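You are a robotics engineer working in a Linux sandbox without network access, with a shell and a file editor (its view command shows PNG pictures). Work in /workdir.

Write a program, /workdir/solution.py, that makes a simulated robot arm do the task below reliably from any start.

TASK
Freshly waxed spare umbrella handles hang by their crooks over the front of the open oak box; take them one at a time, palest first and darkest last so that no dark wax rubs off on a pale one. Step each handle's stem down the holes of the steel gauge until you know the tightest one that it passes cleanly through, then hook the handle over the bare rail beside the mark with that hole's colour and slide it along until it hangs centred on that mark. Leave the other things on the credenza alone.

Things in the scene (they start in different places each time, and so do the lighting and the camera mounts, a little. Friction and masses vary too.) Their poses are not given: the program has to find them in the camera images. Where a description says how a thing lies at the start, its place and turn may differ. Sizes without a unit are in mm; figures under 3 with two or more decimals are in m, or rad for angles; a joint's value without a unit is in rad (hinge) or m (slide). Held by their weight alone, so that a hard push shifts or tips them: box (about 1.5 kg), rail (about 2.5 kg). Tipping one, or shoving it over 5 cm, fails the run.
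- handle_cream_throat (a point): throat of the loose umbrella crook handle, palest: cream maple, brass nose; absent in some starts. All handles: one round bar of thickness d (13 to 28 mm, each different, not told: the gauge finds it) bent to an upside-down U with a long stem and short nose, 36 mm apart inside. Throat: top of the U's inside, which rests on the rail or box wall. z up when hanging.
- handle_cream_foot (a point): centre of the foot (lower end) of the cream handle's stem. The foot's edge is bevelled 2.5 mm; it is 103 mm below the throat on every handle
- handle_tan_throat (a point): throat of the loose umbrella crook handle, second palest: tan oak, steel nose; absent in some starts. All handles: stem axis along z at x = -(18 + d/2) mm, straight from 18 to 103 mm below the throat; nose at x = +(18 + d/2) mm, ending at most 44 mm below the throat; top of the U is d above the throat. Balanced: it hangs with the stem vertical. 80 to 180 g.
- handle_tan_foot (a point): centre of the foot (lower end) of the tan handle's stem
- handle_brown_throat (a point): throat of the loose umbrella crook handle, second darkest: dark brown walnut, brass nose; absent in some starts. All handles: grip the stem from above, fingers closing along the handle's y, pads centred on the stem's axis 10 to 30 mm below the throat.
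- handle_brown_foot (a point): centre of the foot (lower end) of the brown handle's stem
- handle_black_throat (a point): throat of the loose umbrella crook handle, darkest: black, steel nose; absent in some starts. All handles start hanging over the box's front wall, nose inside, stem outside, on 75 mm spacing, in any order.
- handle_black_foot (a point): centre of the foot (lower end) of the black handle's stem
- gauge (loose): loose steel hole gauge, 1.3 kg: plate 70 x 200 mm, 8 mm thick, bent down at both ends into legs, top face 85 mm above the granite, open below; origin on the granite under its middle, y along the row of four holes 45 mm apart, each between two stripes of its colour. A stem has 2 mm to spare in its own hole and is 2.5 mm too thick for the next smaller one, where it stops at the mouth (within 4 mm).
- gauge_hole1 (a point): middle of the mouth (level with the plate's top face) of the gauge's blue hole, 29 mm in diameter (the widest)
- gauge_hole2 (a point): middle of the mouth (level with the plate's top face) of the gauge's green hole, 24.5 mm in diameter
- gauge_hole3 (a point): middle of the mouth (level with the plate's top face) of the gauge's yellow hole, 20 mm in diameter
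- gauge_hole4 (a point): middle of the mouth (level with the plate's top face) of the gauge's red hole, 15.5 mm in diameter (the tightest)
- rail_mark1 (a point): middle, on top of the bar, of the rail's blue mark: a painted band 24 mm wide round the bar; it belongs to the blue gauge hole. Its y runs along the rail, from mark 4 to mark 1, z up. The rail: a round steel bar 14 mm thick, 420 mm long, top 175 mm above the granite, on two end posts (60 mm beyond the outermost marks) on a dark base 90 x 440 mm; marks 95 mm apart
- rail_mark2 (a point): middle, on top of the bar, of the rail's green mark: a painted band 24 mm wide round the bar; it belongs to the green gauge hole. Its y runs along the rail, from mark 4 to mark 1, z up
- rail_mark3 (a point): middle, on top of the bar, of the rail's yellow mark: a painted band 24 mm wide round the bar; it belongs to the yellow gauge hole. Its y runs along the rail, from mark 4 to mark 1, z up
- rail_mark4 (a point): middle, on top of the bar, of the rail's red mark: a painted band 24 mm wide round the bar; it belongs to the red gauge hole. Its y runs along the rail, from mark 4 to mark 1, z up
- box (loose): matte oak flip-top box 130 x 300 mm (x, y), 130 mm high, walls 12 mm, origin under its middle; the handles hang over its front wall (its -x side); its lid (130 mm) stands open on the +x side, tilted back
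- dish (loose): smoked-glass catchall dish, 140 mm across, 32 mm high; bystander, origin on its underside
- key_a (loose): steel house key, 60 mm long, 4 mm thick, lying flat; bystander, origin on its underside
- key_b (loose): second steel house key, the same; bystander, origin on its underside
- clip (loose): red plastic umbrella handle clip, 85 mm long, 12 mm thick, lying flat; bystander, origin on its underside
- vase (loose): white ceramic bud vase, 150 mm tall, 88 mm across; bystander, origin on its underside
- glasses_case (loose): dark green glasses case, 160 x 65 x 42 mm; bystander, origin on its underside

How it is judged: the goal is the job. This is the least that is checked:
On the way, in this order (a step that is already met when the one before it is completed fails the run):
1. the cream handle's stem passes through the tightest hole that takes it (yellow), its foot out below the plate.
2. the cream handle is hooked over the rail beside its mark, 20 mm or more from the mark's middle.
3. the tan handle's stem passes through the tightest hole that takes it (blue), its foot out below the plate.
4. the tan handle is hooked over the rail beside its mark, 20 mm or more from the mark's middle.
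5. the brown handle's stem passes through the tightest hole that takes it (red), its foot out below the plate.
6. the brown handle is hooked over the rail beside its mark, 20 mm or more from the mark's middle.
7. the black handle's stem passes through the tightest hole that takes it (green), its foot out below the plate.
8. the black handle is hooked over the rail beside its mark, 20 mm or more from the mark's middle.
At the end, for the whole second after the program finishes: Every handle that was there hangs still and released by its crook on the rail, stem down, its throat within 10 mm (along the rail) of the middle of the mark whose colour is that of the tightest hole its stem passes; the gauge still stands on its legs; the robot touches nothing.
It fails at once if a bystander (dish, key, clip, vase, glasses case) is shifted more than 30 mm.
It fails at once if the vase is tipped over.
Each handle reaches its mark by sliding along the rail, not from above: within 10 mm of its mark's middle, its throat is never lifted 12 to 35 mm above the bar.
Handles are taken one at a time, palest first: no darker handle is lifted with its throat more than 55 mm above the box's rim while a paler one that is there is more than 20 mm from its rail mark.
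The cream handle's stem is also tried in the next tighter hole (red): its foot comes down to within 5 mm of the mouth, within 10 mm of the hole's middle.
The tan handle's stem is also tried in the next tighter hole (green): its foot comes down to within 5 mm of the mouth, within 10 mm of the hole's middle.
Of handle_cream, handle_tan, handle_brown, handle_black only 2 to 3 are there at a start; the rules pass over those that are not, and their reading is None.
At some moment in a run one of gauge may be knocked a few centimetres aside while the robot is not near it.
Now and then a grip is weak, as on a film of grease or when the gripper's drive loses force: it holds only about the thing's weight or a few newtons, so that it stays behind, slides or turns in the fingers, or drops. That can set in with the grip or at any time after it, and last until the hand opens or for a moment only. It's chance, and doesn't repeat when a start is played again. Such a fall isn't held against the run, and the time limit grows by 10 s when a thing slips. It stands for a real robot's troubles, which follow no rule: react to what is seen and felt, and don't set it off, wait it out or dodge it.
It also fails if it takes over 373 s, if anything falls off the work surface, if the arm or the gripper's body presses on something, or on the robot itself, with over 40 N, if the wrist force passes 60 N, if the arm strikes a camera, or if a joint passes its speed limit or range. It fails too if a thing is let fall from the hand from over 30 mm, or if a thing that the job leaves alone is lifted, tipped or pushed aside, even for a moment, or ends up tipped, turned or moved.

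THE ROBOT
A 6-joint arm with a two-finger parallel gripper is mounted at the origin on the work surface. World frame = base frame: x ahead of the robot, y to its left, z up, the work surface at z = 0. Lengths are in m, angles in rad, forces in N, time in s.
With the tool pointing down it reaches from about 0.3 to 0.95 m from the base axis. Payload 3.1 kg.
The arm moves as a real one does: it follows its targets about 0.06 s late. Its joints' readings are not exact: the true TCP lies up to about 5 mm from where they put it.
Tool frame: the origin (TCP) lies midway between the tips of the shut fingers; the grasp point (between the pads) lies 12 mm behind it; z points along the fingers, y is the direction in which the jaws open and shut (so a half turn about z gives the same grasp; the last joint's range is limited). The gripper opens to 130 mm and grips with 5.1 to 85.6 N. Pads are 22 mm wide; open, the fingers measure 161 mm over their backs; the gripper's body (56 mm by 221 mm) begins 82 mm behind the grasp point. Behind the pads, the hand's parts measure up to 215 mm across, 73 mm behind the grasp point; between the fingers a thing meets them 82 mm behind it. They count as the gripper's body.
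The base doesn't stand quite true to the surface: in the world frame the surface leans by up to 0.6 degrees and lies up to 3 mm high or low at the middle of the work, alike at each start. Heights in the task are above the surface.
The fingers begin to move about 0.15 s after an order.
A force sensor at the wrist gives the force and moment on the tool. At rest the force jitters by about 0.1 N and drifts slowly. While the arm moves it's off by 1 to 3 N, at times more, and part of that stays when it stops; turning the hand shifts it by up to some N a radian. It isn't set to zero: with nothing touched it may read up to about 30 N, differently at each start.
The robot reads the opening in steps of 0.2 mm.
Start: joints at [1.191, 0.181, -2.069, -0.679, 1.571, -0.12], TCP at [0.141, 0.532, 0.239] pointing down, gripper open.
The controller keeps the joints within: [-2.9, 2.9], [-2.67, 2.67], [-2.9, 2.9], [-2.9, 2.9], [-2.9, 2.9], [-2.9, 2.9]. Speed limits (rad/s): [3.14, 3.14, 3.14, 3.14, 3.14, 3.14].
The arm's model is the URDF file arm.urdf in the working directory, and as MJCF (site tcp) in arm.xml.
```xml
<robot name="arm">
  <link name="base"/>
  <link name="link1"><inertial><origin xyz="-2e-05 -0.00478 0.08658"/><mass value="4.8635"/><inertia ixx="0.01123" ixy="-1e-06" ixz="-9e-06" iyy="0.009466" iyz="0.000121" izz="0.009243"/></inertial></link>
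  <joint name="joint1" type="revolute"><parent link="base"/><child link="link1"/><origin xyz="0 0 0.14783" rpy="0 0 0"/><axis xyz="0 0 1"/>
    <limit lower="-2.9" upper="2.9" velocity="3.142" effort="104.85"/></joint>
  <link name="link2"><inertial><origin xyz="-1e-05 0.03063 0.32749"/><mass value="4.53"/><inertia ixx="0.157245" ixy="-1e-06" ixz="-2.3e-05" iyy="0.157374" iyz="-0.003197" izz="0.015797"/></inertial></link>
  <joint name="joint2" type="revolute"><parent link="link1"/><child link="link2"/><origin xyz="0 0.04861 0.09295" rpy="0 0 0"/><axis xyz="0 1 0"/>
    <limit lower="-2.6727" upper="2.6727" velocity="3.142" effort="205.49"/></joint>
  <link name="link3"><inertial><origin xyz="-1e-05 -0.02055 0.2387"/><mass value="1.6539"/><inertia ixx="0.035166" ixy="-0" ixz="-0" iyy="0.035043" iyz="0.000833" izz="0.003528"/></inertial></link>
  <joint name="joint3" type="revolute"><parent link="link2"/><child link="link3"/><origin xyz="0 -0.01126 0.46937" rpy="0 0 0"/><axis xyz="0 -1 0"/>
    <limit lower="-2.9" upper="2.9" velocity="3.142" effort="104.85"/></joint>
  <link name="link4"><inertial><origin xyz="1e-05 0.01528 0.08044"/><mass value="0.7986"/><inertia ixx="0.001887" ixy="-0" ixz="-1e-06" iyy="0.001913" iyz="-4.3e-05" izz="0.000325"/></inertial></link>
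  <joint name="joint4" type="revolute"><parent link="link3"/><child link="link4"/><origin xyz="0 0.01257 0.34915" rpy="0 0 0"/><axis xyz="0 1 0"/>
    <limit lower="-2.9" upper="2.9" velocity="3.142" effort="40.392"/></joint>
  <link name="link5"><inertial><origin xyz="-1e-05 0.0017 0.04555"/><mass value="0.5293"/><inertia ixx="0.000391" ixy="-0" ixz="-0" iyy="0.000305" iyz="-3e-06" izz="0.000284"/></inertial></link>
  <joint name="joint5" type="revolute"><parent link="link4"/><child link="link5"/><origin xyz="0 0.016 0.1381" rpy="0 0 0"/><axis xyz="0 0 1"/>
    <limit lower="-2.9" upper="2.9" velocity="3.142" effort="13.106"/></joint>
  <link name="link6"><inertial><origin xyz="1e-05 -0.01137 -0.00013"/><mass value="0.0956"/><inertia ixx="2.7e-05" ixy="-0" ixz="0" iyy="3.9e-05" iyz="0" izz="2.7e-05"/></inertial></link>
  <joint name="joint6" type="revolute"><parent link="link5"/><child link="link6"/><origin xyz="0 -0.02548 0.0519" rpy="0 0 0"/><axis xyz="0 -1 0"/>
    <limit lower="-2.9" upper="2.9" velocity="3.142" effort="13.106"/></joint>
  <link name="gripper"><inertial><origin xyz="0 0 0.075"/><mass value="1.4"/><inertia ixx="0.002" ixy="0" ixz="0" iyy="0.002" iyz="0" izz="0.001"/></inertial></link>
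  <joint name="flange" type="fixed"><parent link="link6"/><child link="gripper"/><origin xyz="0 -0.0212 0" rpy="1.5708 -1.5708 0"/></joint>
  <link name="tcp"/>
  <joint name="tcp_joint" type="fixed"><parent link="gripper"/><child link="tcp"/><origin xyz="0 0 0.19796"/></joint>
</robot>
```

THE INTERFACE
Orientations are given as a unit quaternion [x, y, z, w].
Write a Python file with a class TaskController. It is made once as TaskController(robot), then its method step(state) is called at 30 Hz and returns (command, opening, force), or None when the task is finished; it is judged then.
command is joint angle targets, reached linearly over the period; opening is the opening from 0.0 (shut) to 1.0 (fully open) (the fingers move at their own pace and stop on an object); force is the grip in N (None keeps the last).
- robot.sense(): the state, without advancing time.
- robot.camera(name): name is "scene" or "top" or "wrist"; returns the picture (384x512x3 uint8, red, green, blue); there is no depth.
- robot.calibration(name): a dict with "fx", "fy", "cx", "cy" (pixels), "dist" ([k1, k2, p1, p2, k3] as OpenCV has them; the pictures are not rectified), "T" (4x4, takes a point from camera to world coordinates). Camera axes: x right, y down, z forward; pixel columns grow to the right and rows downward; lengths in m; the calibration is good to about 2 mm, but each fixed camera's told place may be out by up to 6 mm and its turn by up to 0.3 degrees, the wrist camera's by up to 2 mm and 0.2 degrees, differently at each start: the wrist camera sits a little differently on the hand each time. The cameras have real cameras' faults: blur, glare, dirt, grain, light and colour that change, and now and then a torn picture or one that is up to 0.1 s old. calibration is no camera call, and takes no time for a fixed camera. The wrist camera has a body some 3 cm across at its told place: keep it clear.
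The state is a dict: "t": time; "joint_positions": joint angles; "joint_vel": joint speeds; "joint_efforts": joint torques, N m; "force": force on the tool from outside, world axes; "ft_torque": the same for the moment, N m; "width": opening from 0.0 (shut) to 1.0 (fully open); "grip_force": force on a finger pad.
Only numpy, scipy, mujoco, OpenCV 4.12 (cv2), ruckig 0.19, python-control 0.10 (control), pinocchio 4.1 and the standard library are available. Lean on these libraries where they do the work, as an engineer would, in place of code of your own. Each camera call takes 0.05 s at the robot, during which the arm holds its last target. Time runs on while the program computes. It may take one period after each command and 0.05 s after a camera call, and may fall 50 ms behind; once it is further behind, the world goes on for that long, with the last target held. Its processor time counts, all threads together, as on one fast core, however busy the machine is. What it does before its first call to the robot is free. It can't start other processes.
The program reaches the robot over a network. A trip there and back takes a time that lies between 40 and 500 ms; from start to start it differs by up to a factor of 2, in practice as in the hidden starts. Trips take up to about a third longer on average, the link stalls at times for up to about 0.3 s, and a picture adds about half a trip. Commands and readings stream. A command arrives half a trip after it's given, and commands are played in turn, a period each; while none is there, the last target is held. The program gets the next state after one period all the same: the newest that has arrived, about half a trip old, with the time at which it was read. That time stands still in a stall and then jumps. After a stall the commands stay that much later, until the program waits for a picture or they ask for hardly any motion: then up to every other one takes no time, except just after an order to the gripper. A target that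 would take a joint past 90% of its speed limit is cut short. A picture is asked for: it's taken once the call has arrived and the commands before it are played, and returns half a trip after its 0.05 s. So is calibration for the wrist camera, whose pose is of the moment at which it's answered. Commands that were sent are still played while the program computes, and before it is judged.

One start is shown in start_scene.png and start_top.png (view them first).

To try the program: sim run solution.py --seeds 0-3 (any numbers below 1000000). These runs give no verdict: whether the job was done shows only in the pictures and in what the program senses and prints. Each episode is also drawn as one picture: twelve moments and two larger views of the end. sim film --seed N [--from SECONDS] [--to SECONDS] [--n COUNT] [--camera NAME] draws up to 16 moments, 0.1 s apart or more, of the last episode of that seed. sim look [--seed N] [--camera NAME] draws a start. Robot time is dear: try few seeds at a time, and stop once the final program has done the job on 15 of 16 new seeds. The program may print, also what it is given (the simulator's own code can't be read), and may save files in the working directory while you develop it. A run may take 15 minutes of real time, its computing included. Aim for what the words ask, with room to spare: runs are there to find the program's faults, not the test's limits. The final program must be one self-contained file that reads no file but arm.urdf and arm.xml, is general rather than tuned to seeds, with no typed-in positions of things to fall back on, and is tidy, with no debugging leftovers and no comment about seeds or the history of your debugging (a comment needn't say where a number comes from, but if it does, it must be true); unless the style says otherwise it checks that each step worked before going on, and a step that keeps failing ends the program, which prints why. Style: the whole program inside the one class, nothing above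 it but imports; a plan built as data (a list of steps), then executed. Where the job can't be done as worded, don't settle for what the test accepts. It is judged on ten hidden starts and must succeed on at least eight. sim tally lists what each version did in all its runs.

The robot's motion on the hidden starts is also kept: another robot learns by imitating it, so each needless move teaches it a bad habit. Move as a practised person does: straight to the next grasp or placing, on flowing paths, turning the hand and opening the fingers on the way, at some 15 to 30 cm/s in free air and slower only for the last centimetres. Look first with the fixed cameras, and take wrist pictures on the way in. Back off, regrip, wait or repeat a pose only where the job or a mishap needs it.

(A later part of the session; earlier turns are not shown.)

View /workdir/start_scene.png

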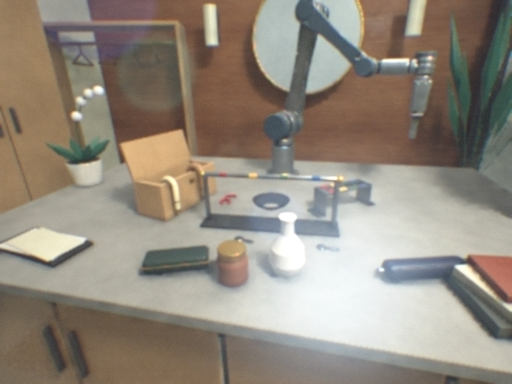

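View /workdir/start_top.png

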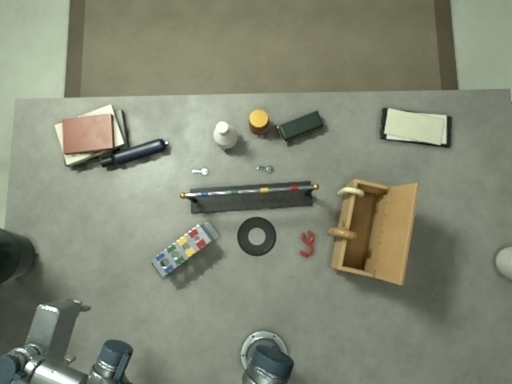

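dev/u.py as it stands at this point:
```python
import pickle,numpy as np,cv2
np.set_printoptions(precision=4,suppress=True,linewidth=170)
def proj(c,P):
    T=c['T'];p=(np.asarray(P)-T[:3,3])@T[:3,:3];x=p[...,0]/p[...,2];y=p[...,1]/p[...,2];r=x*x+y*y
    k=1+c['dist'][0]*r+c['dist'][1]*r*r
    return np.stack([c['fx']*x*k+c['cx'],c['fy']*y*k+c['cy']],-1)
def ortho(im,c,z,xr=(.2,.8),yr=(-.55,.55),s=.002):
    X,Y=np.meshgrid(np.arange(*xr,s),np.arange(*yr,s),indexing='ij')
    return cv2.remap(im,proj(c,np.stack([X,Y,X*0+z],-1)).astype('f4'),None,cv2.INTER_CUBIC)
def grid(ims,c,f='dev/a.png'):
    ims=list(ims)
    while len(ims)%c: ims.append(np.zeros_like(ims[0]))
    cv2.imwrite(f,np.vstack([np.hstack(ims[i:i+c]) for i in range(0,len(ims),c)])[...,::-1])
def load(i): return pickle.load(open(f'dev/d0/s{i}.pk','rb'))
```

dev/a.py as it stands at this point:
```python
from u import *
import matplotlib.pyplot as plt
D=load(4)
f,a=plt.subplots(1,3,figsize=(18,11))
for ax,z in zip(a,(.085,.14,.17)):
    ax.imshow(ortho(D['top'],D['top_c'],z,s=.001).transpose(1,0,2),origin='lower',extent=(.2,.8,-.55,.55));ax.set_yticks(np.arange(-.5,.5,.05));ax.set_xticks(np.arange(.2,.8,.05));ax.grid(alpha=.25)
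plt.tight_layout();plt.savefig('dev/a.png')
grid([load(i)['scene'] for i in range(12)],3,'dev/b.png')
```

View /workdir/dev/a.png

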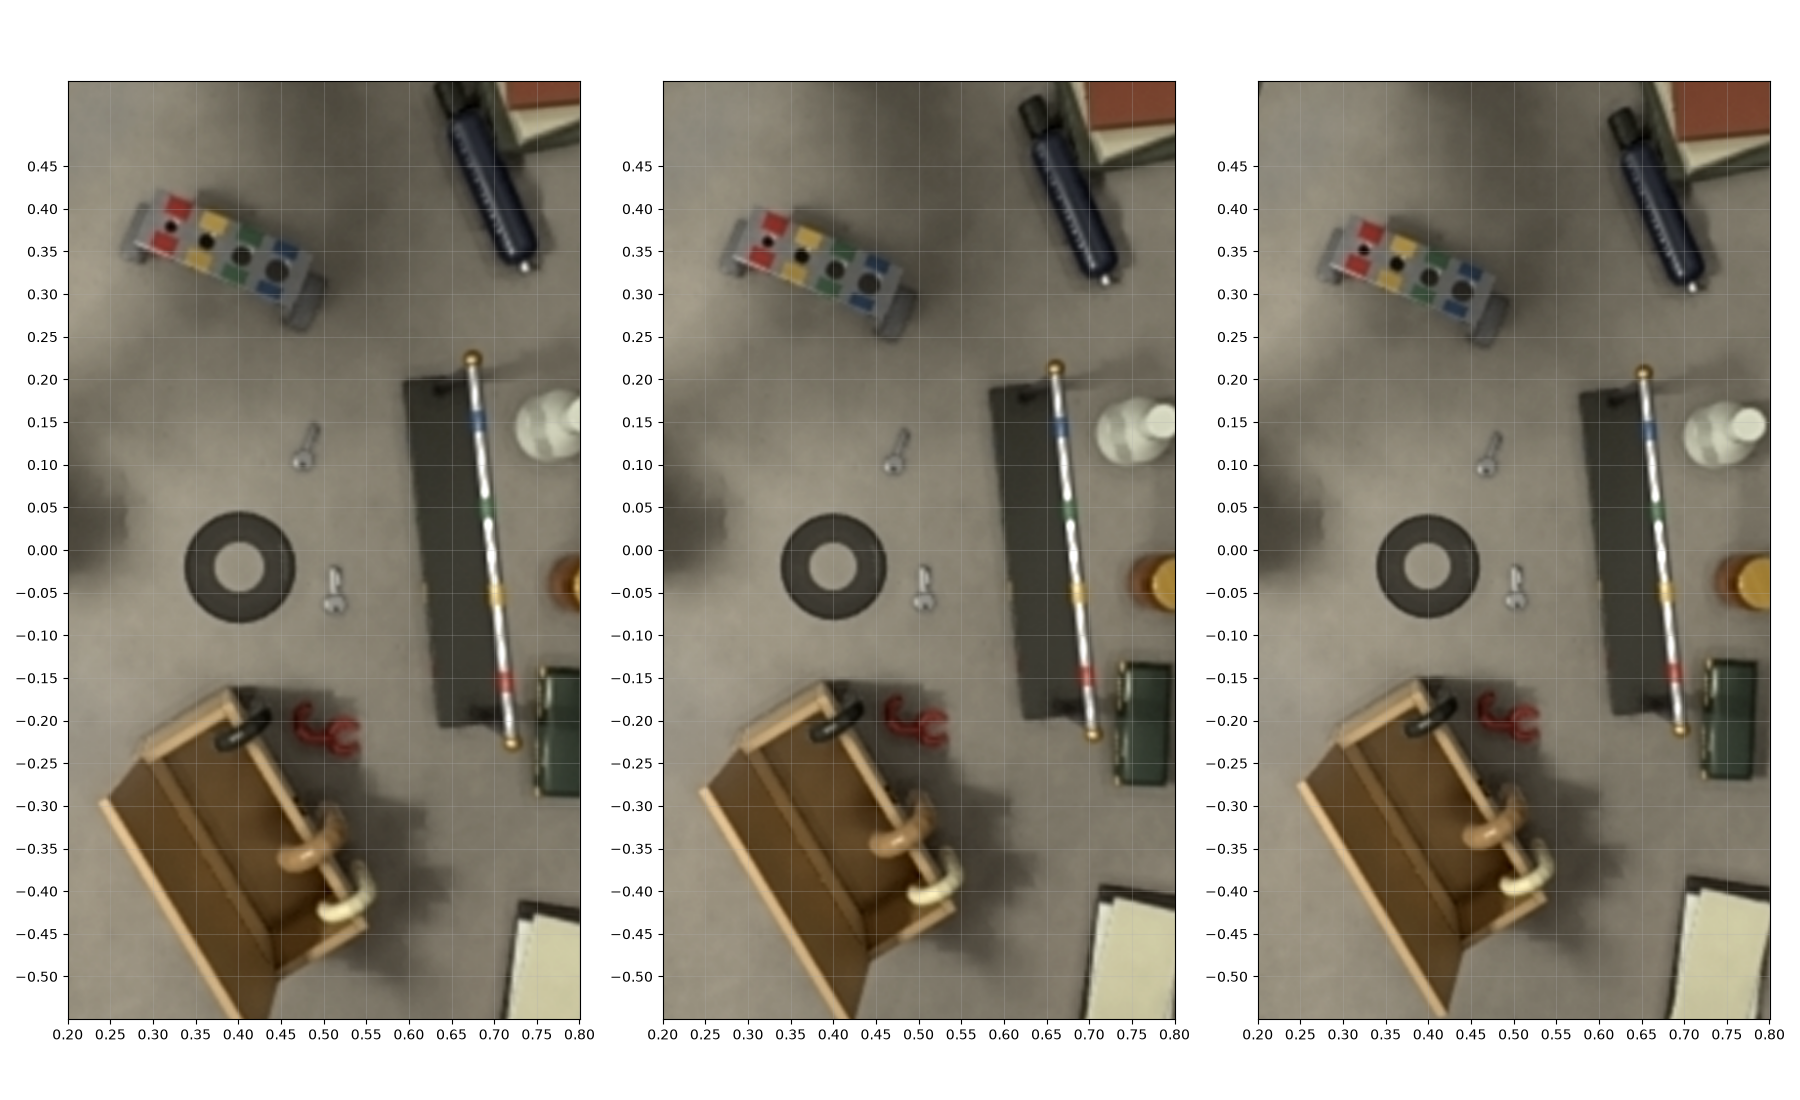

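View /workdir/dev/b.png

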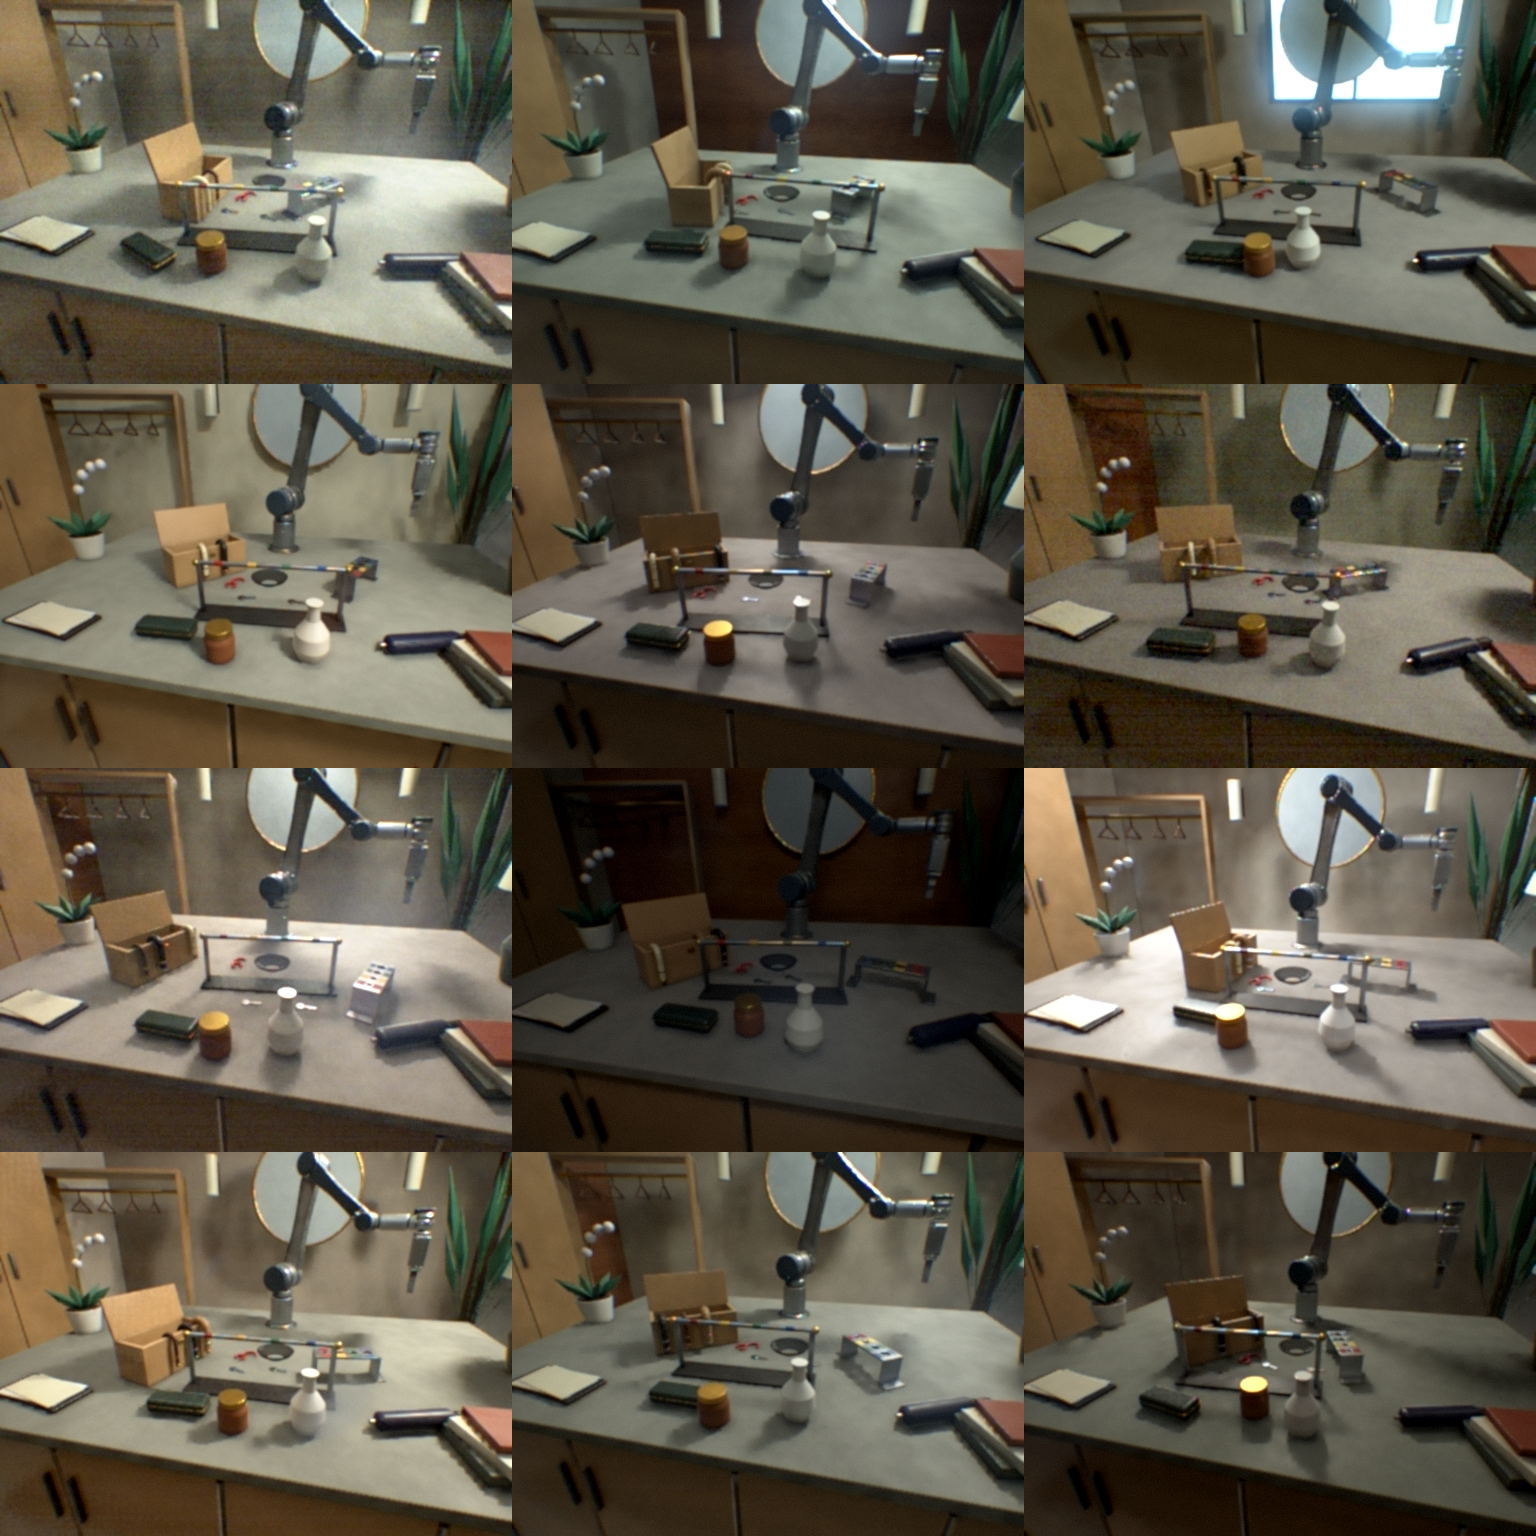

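```bash
cd /workdir; cat > dev/probe1.py <<'E'
import numpy as np, pickle, mujoco, ruckig
from scipy.spatial.transform import Rotation
class TaskController:
    DT=1/30
    def __init__(s, robot):
        s.r=robot; s.m=mujoco.MjModel.from_xml_path('arm.xml'); s.d=mujoco.MjData(s.m)
        s.g=None; s.op=1.;s.f=60;s.log=[];s.pics=[]
    def fk(s,q):
        s.d.qpos[:]=q;mujoco.mj_kinematics(s.m,s.d);T=np.eye(4);T[:3,:3]=s.d.site_xmat[0].reshape(3,3);T[:3,3]=s.d.site_xpos[0];return T
    def ik(s,p,q):
        R=Rotation.from_euler('ZX',[p[3],np.pi]).as_matrix();J=np.zeros((6,6))
        for _ in range(4):
            T=s.fk(q);mujoco.mj_comPos(s.m,s.d);mujoco.mj_jacSite(s.m,s.d,J[:3],J[3:],0)
            q=q+np.linalg.solve(J,np.r_[p[:3]-T[:3,3],Rotation.from_matrix(R@T[:3,:3].T).as_rotvec()])
        return q
    def move(s,p,v=.25,stop=None):
        p=np.array(p,float);a=s.p.copy();D=max(np.linalg.norm((p-a)[:3]),abs(p[3]-a[3])*.2);n=int(max(D/v*(1 if stop else 1.5),.4)*30)
        for i in range(1,n+1):
            u=i/n; s.p=a+(p-a)*(u if stop else u*u*(3-2*u)); yield
            if stop and stop(): return
    def wait(s,n):
        for _ in range(n): yield
    def pic(s,n):
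        yield from s.wait(4)
        im=s.r.camera('wrist');st=s.r.sense();c=s.r.calibration('wrist');s.pics.append((n,im,c,st,s.p.copy()))
    def run(s):
        y=np.radians(29.2);n=np.array([np.cos(y),np.sin(y)])
        yield from s.move([.39,.35,.26,1.19]);yield from s.pic('gauge')
        yield from s.move([.66,0,.33,.1]);yield from s.pic('rail')
        yield from s.move([*(np.array([.466,-.288])+.02*n),.33,y]);yield from s.pic('box')
        s.op=.45
        g=[.5416,-.389]
        yield from s.move([*g,.18,y]);yield from s.pic('pre')
        yield from s.move([*g,.099,y],.1);yield from s.pic('at')
        s.op=0;yield from s.wait(30);yield from s.pic('shut')
        yield from s.move([*g,.3,y],.15);yield from s.pic('up')
        yield from s.move([.383,.353,.2,1.19]);yield from s.pic('g1')
        yield from s.move([.383,.353,.17,1.19]);yield from s.pic('g2')
        yield from s.move([.392,.375,.168,1.19]);yield from s.wait(15)
        f0=s.st['force'].copy()
        yield from s.move([.392,.375,.145,1.19],.006,lambda:s.st['force'][2]-f0[2]>4);yield from s.wait(15);yield from s.pic('press')
        yield from s.move([.392,.375,.3,1.19])
        yield from s.move([.703,-.01,.27,.1]);yield from s.pic('r1')
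        yield from s.move([.703,-.01,.2,.1]);yield from s.pic('r2')
        yield from s.move([.703,-.01,.16,.1],.04);yield from s.wait(15);f0=s.st['force'].copy()
        yield from s.move([.703,-.01,.135,.1],.008,lambda:s.st['force'][2]-f0[2]>3);yield from s.pic('r3')
        s.op=.45;yield from s.wait(30);yield from s.pic('r4')
        yield from s.move([.703,-.01,.25,.1]);yield from s.pic('r5')
    def step(s, st):
        s.st=st
        if s.g is None:
            s.q=np.array(st['joint_positions']);T=s.fk(s.q);s.p=np.r_[T[:3,3],np.arctan2(T[1,0],T[0,0])];s.g=s.run()
        try: next(s.g)
        except StopIteration:
            pickle.dump((s.log,s.pics),open('dev/p1.pk','wb'));return None
        s.q=s.ik(s.p,s.q);s.log.append((st,s.p.copy(),s.op,s.fk(st['joint_positions'])))
        return s.q,s.op,s.f
E
time sim run dev/probe1.py --seeds 4; cat > dev/a.py <<'E'
from u import *
import matplotlib.pyplot as plt
L,P=pickle.load(open('dev/p1.pk','rb'))
grid([p[1] for p in P],4)
f,a=plt.subplots(5,1,figsize=(18,13),sharex=True)
t=[l[0]['t'] for l in L]
a[0].plot(t,[l[0]['force'] for l in L]);a[1].plot(t,[l[0]['ft_torque'] for l in L])
a[2].plot(t,[(l[0]['width']*130,l[0]['grip_force'],l[2]*130) for l in L]);a[3].plot(t,[(l[3][:3,3]-l[1][:3])*1000 for l in L]);a[3].set_ylim(-5,5);a[4].plot(t,[l[1][2] for l in L])
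for x in a:x.grid()
plt.tight_layout();plt.savefig('dev/b.png')
E
python dev/a.py
```

View /workdir/dev/a.png

View /workdir/dev/b.png

```text
seed 4: ran (38.03 s)
  peaks (forces smoothed over 0.04 s; joint_speed as a share of its limit): {'wrist_N': 7.66, 'joint_speed': 0.27}
seed 4 drawn, picture: /workdir/pics/film_13_4.png
1 run

real	2m35.091s
user	0m0.065s
sys	0m0.021s
```

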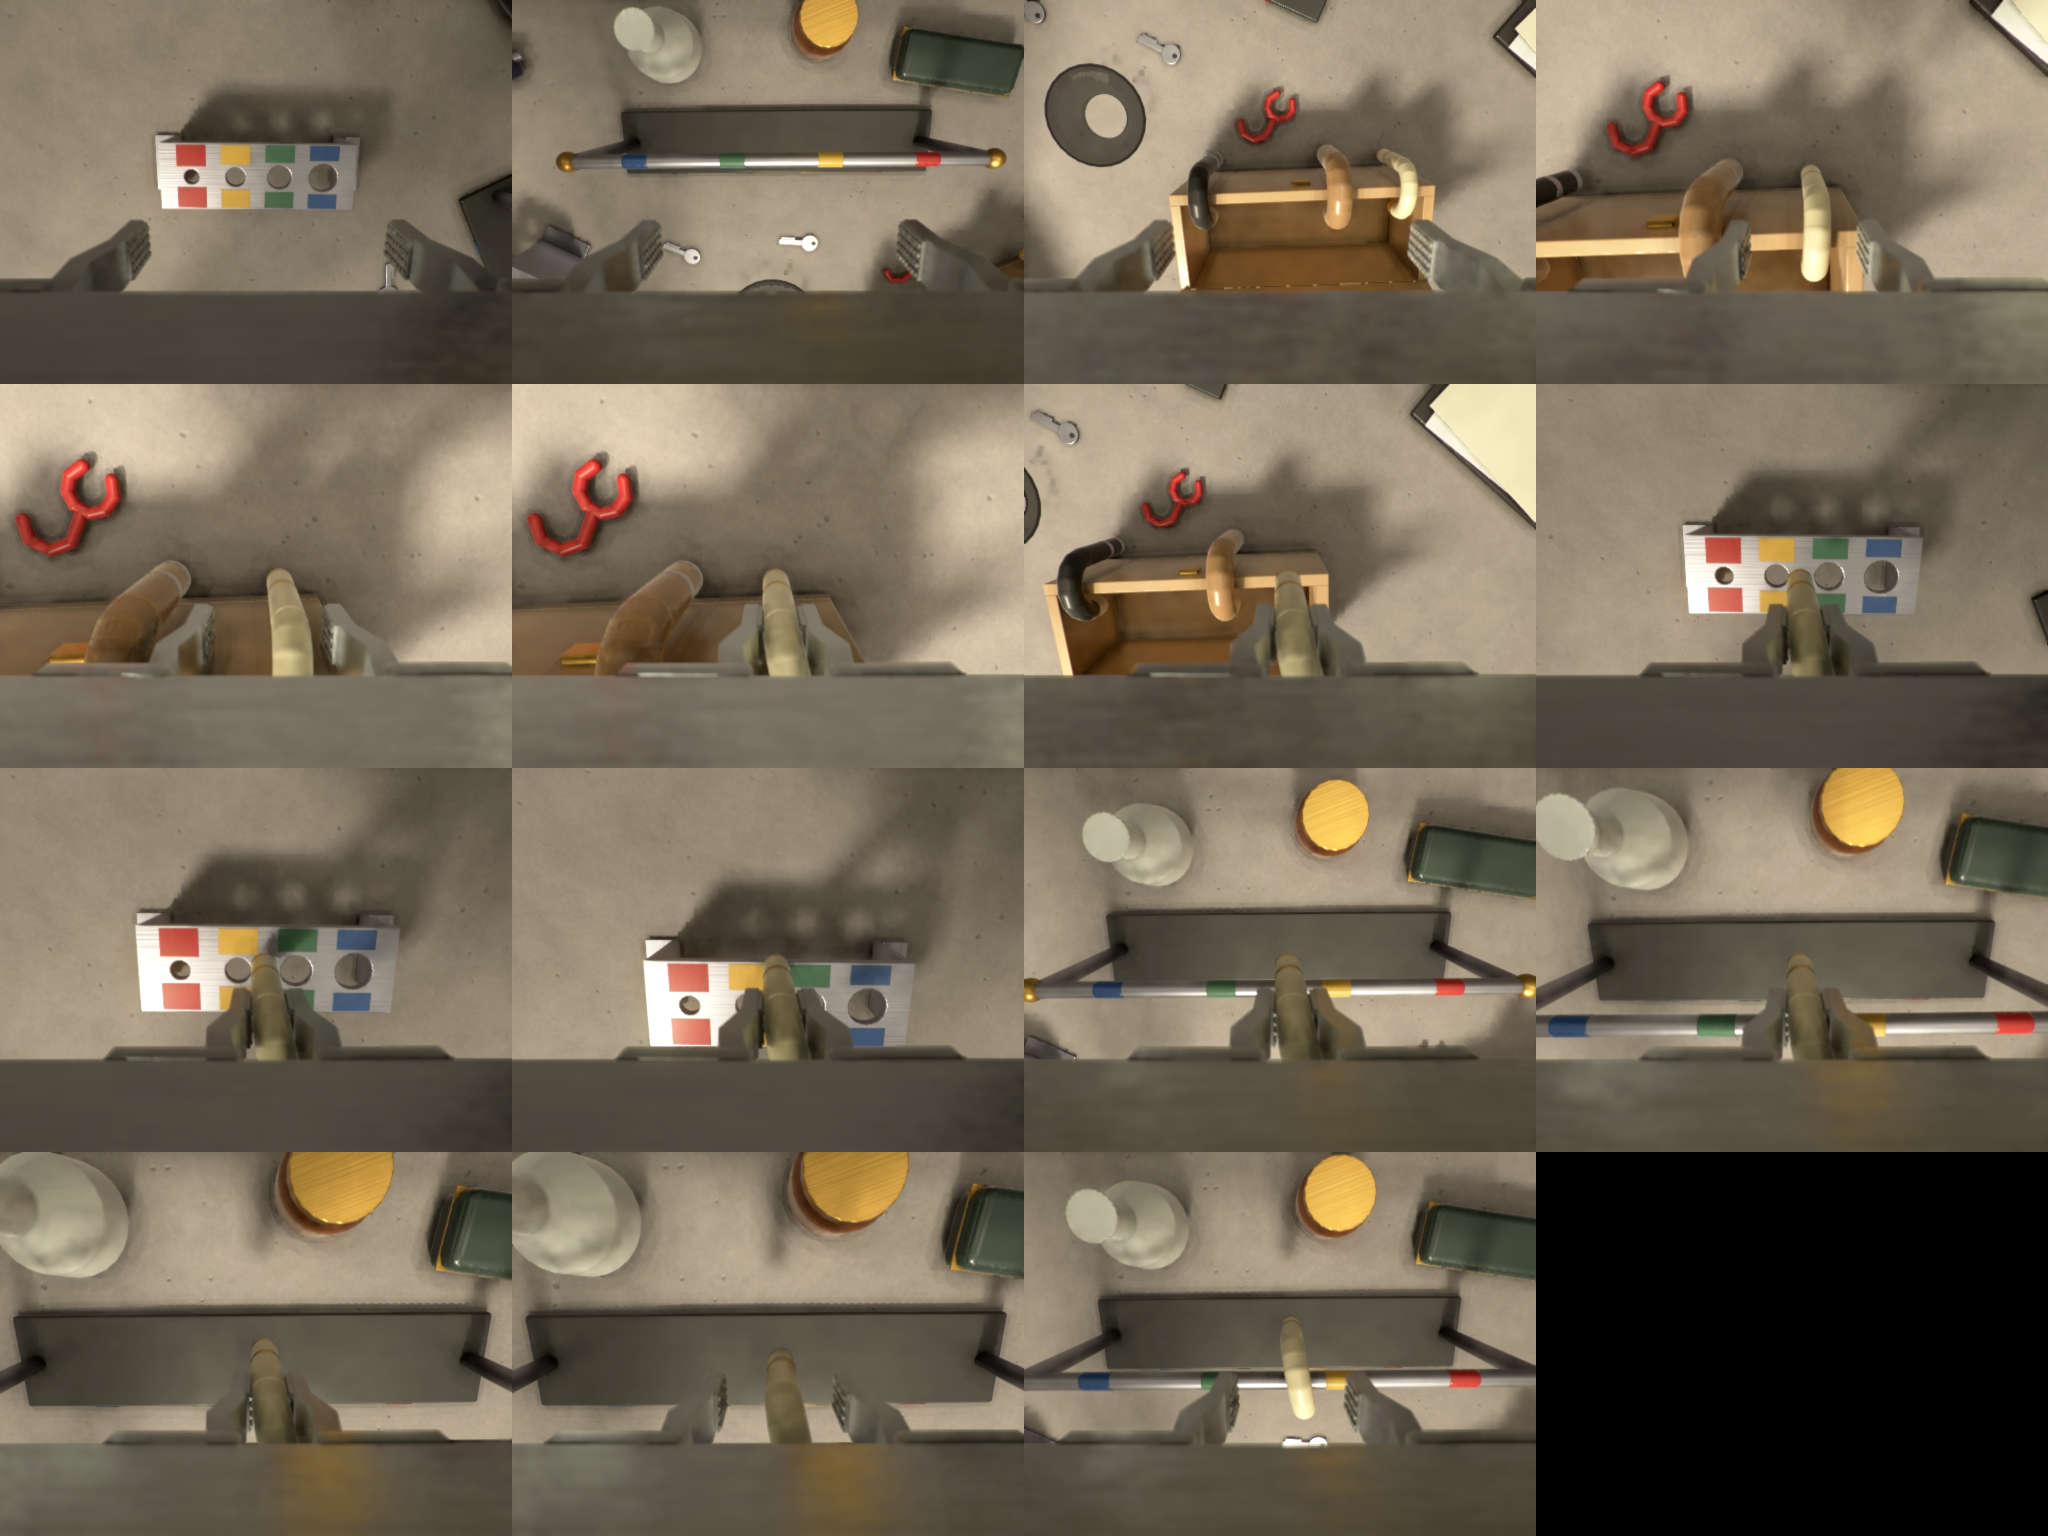

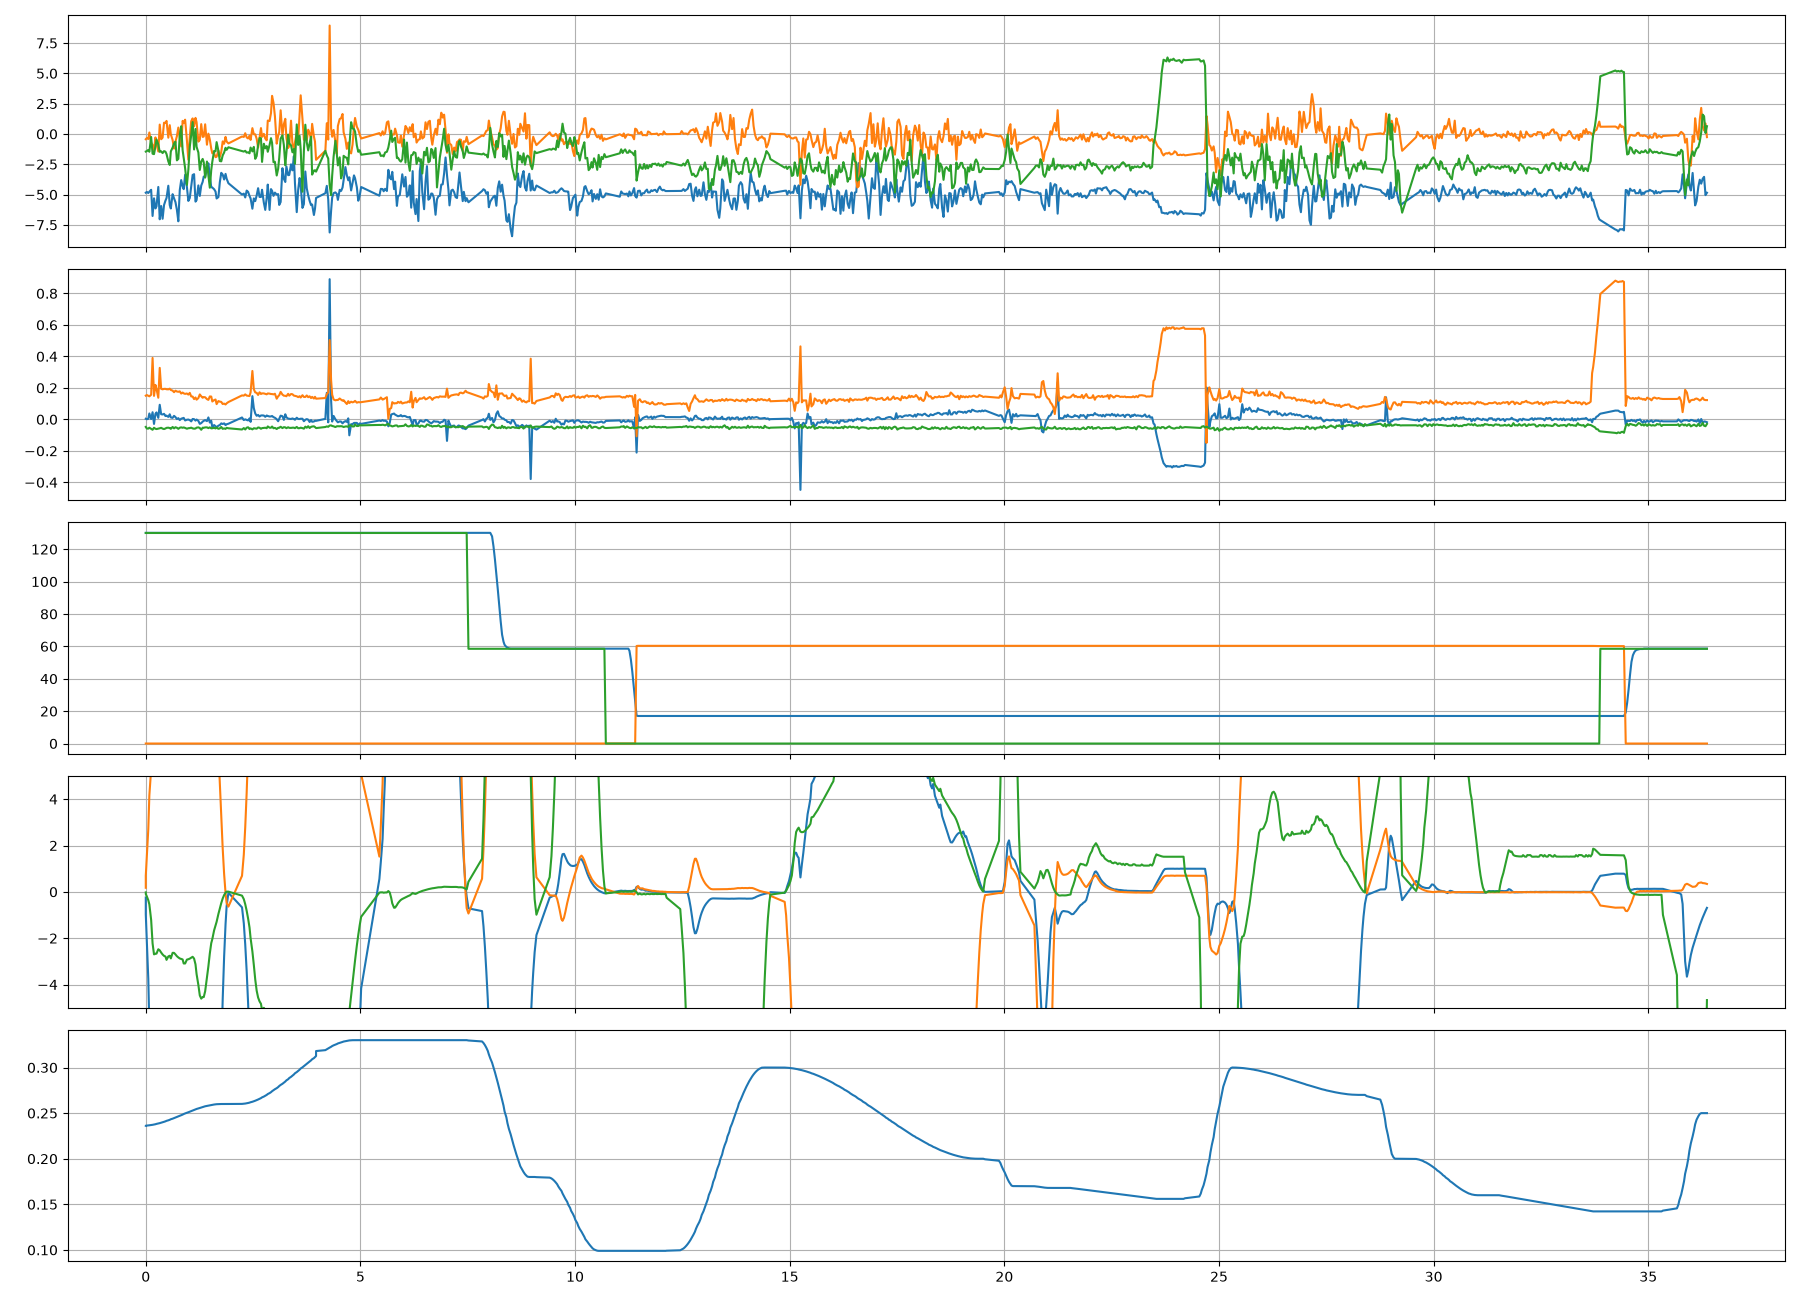

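```bash
cd /workdir; cat > dev/a.py <<'E'
from u import *
import matplotlib.pyplot as plt
L,P=pickle.load(open('dev/p1.pk','rb'))
print([round(l[0]['width']*130,2) for l in L[::60]])
n,im,c,st,p=P[0]
U,V=np.meshgrid(np.arange(-.12,.12,.00025),np.arange(-.05,.05,.00025))
a=1.19;W=np.stack([.383+U*np.sin(a)+V*np.cos(a),.353-U*np.cos(a)+V*np.sin(a),U*0+.085],-1)
f=plt.figure(figsize=(18,14));ax=f.add_subplot(2,1,1)
ax.imshow(cv2.remap(im,proj(c,W).astype('f4'),None,cv2.INTER_CUBIC),origin='lower',extent=(-120,120,-50,50));ax.set_xticks(range(-120,120,10));ax.set_yticks(range(-50,50,5));ax.grid(alpha=.3)
for i,k in enumerate((3,6,8)):
    ax=f.add_subplot(2,3,4+i);ax.imshow(P[k][1],interpolation='bicubic');ax.set_xlim(200,340);ax.set_ylim(300,150)
plt.tight_layout();plt.savefig('dev/a.png')
for l in L:
    if 23.3<l[0]['t']<23.9 or 33.6<l[0]['t']<34.3: print(round(l[0]['t'],2),l[0]['force'],l[0]['ft_torque'],l[3][:3,3],l[1][2].round(4))
E
python dev/a.py
```

View /workdir/dev/a.png

```text
[130.08, 130.08, 130.08, 130.08, 58.58, 17.01, 17.01, 17.01, 17.01, 17.01, 17.01, 17.01, 17.01, 17.01, 17.01, 17.01, 58.58]
23.31 [-4.7556 -0.1759 -2.6987] [ 0.0169  0.1441 -0.0513] [0.392  0.375  0.1585] 0.1574
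23.34 [-4.8023 -0.3047 -2.6768] [ 0.0165  0.146  -0.0558] [0.392  0.375  0.1583] 0.1572
23.38 [-4.9631 -0.5131 -2.5489] [ 0.0247  0.1449 -0.0592] [0.392  0.375  0.1581] 0.157
23.4 [-4.9552 -0.5622 -2.8412] [ 0.0114  0.1464 -0.0558] [0.392 0.375 0.158] 0.1568
23.44 [-4.8347 -0.4182 -2.7139] [ 0.0135  0.1465 -0.0598] [0.392  0.375  0.1577] 0.1566
23.48 [-5.446  -0.6984 -0.8665] [-0.026   0.2442 -0.0575] [0.3921 0.375  0.1577] 0.1564
23.5 [-5.3924 -0.4481 -0.4736] [-0.0326  0.2536 -0.0499] [0.3922 0.3751 0.1576] 0.1562
23.54 [-5.6299 -0.7713  0.5376] [-0.0934  0.3112 -0.06  ] [0.3924 0.3752 0.1576] 0.156
23.57 [-5.4921 -0.9869  1.3776] [-0.1242  0.3633 -0.05  ] [0.3924 0.3753 0.1576] 0.156
23.61 [-6.0446 -1.1686  2.821 ] [-0.1691  0.4286 -0.0523] [0.3926 0.3754 0.1576] 0.156
23.64 [-6.0146 -1.2702  4.0034] [-0.2071  0.4883 -0.056 ] [0.3927 0.3755 0.1575] 0.156
23.67 [-6.4976 -1.5413  5.0967] [-0.2409  0.5422 -0.0488] [0.3928 0.3755 0.1575] 0.156
23.71 [-6.5125 -1.7745  6.1269] [-0.2777  0.579  -0.0492] [0.3929 0.3756 0.1575] 0.156
23.74 [-6.5613 -1.6387  6.0687] [-0.2896  0.5647 -0.0572] [0.393  0.3757 0.1575] 0.156
23.77 [-6.5261 -1.5861  5.9913] [-0.3011  0.5848 -0.0549] [0.393  0.3757 0.1575] 0.156
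23.8 [-6.6064 -1.6192  6.3144] [-0.2962  0.5749 -0.0502] [0.393  0.3757 0.1575] 0.156
23.84 [-6.4646 -1.536   5.9741] [-0.2986  0.5821 -0.0442] [0.393  0.3757 0.1575] 0.156
23.88 [-6.4665 -1.688   6.1409] [-0.2973  0.5763 -0.0516] [0.393  0.3757 0.1575] 0.156
33.62 [-5.1357  0.1519 -2.5972] [-0.0056  0.1038 -0.0342] [ 0.703  -0.01    0.1446] 0.1431
33.66 [-4.8431  0.1001 -2.236 ] [ 0.0003  0.1125 -0.0358] [ 0.703  -0.01    0.1443] 0.1428
33.69 [-5.4802 -0.0644 -0.8249] [-0.018   0.2939 -0.0405] [ 0.7031 -0.01    0.1442] 0.1425
33.72 [-5.4159 -0.0336 -0.0451] [ 0.0034  0.3334 -0.0434] [ 0.7031 -0.0101  0.1441] 0.1423
33.76 [-5.9854  0.2842  0.6775] [ 0.002   0.4252 -0.0504] [ 0.7033 -0.0102  0.1441] 0.1423
33.79 [-6.2935  0.3276  1.5558] [ 0.0166  0.5287 -0.0617] [ 0.7034 -0.0103  0.144 ] 0.1423
33.83 [-6.7498  0.6612  2.6202] [ 0.0213  0.6185 -0.063 ] [ 0.7035 -0.0104  0.144 ] 0.1423
33.86 [-7.0358  1.0243  3.818 ] [ 0.0308  0.7196 -0.0743] [ 0.7036 -0.0105  0.1439] 0.1423
33.88 [-7.109   0.5968  4.7614] [ 0.0362  0.7966 -0.0761] [ 0.7037 -0.0106  0.1439] 0.1423
34.23 [-7.885   0.6126  5.2398] [ 0.0561  0.8813 -0.0858] [ 0.7038 -0.0107  0.1438] 0.1423
34.27 [-7.9297  0.5555  5.1562] [ 0.0561  0.8764 -0.0881] [ 0.7038 -0.0107  0.1438] 0.1423
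```

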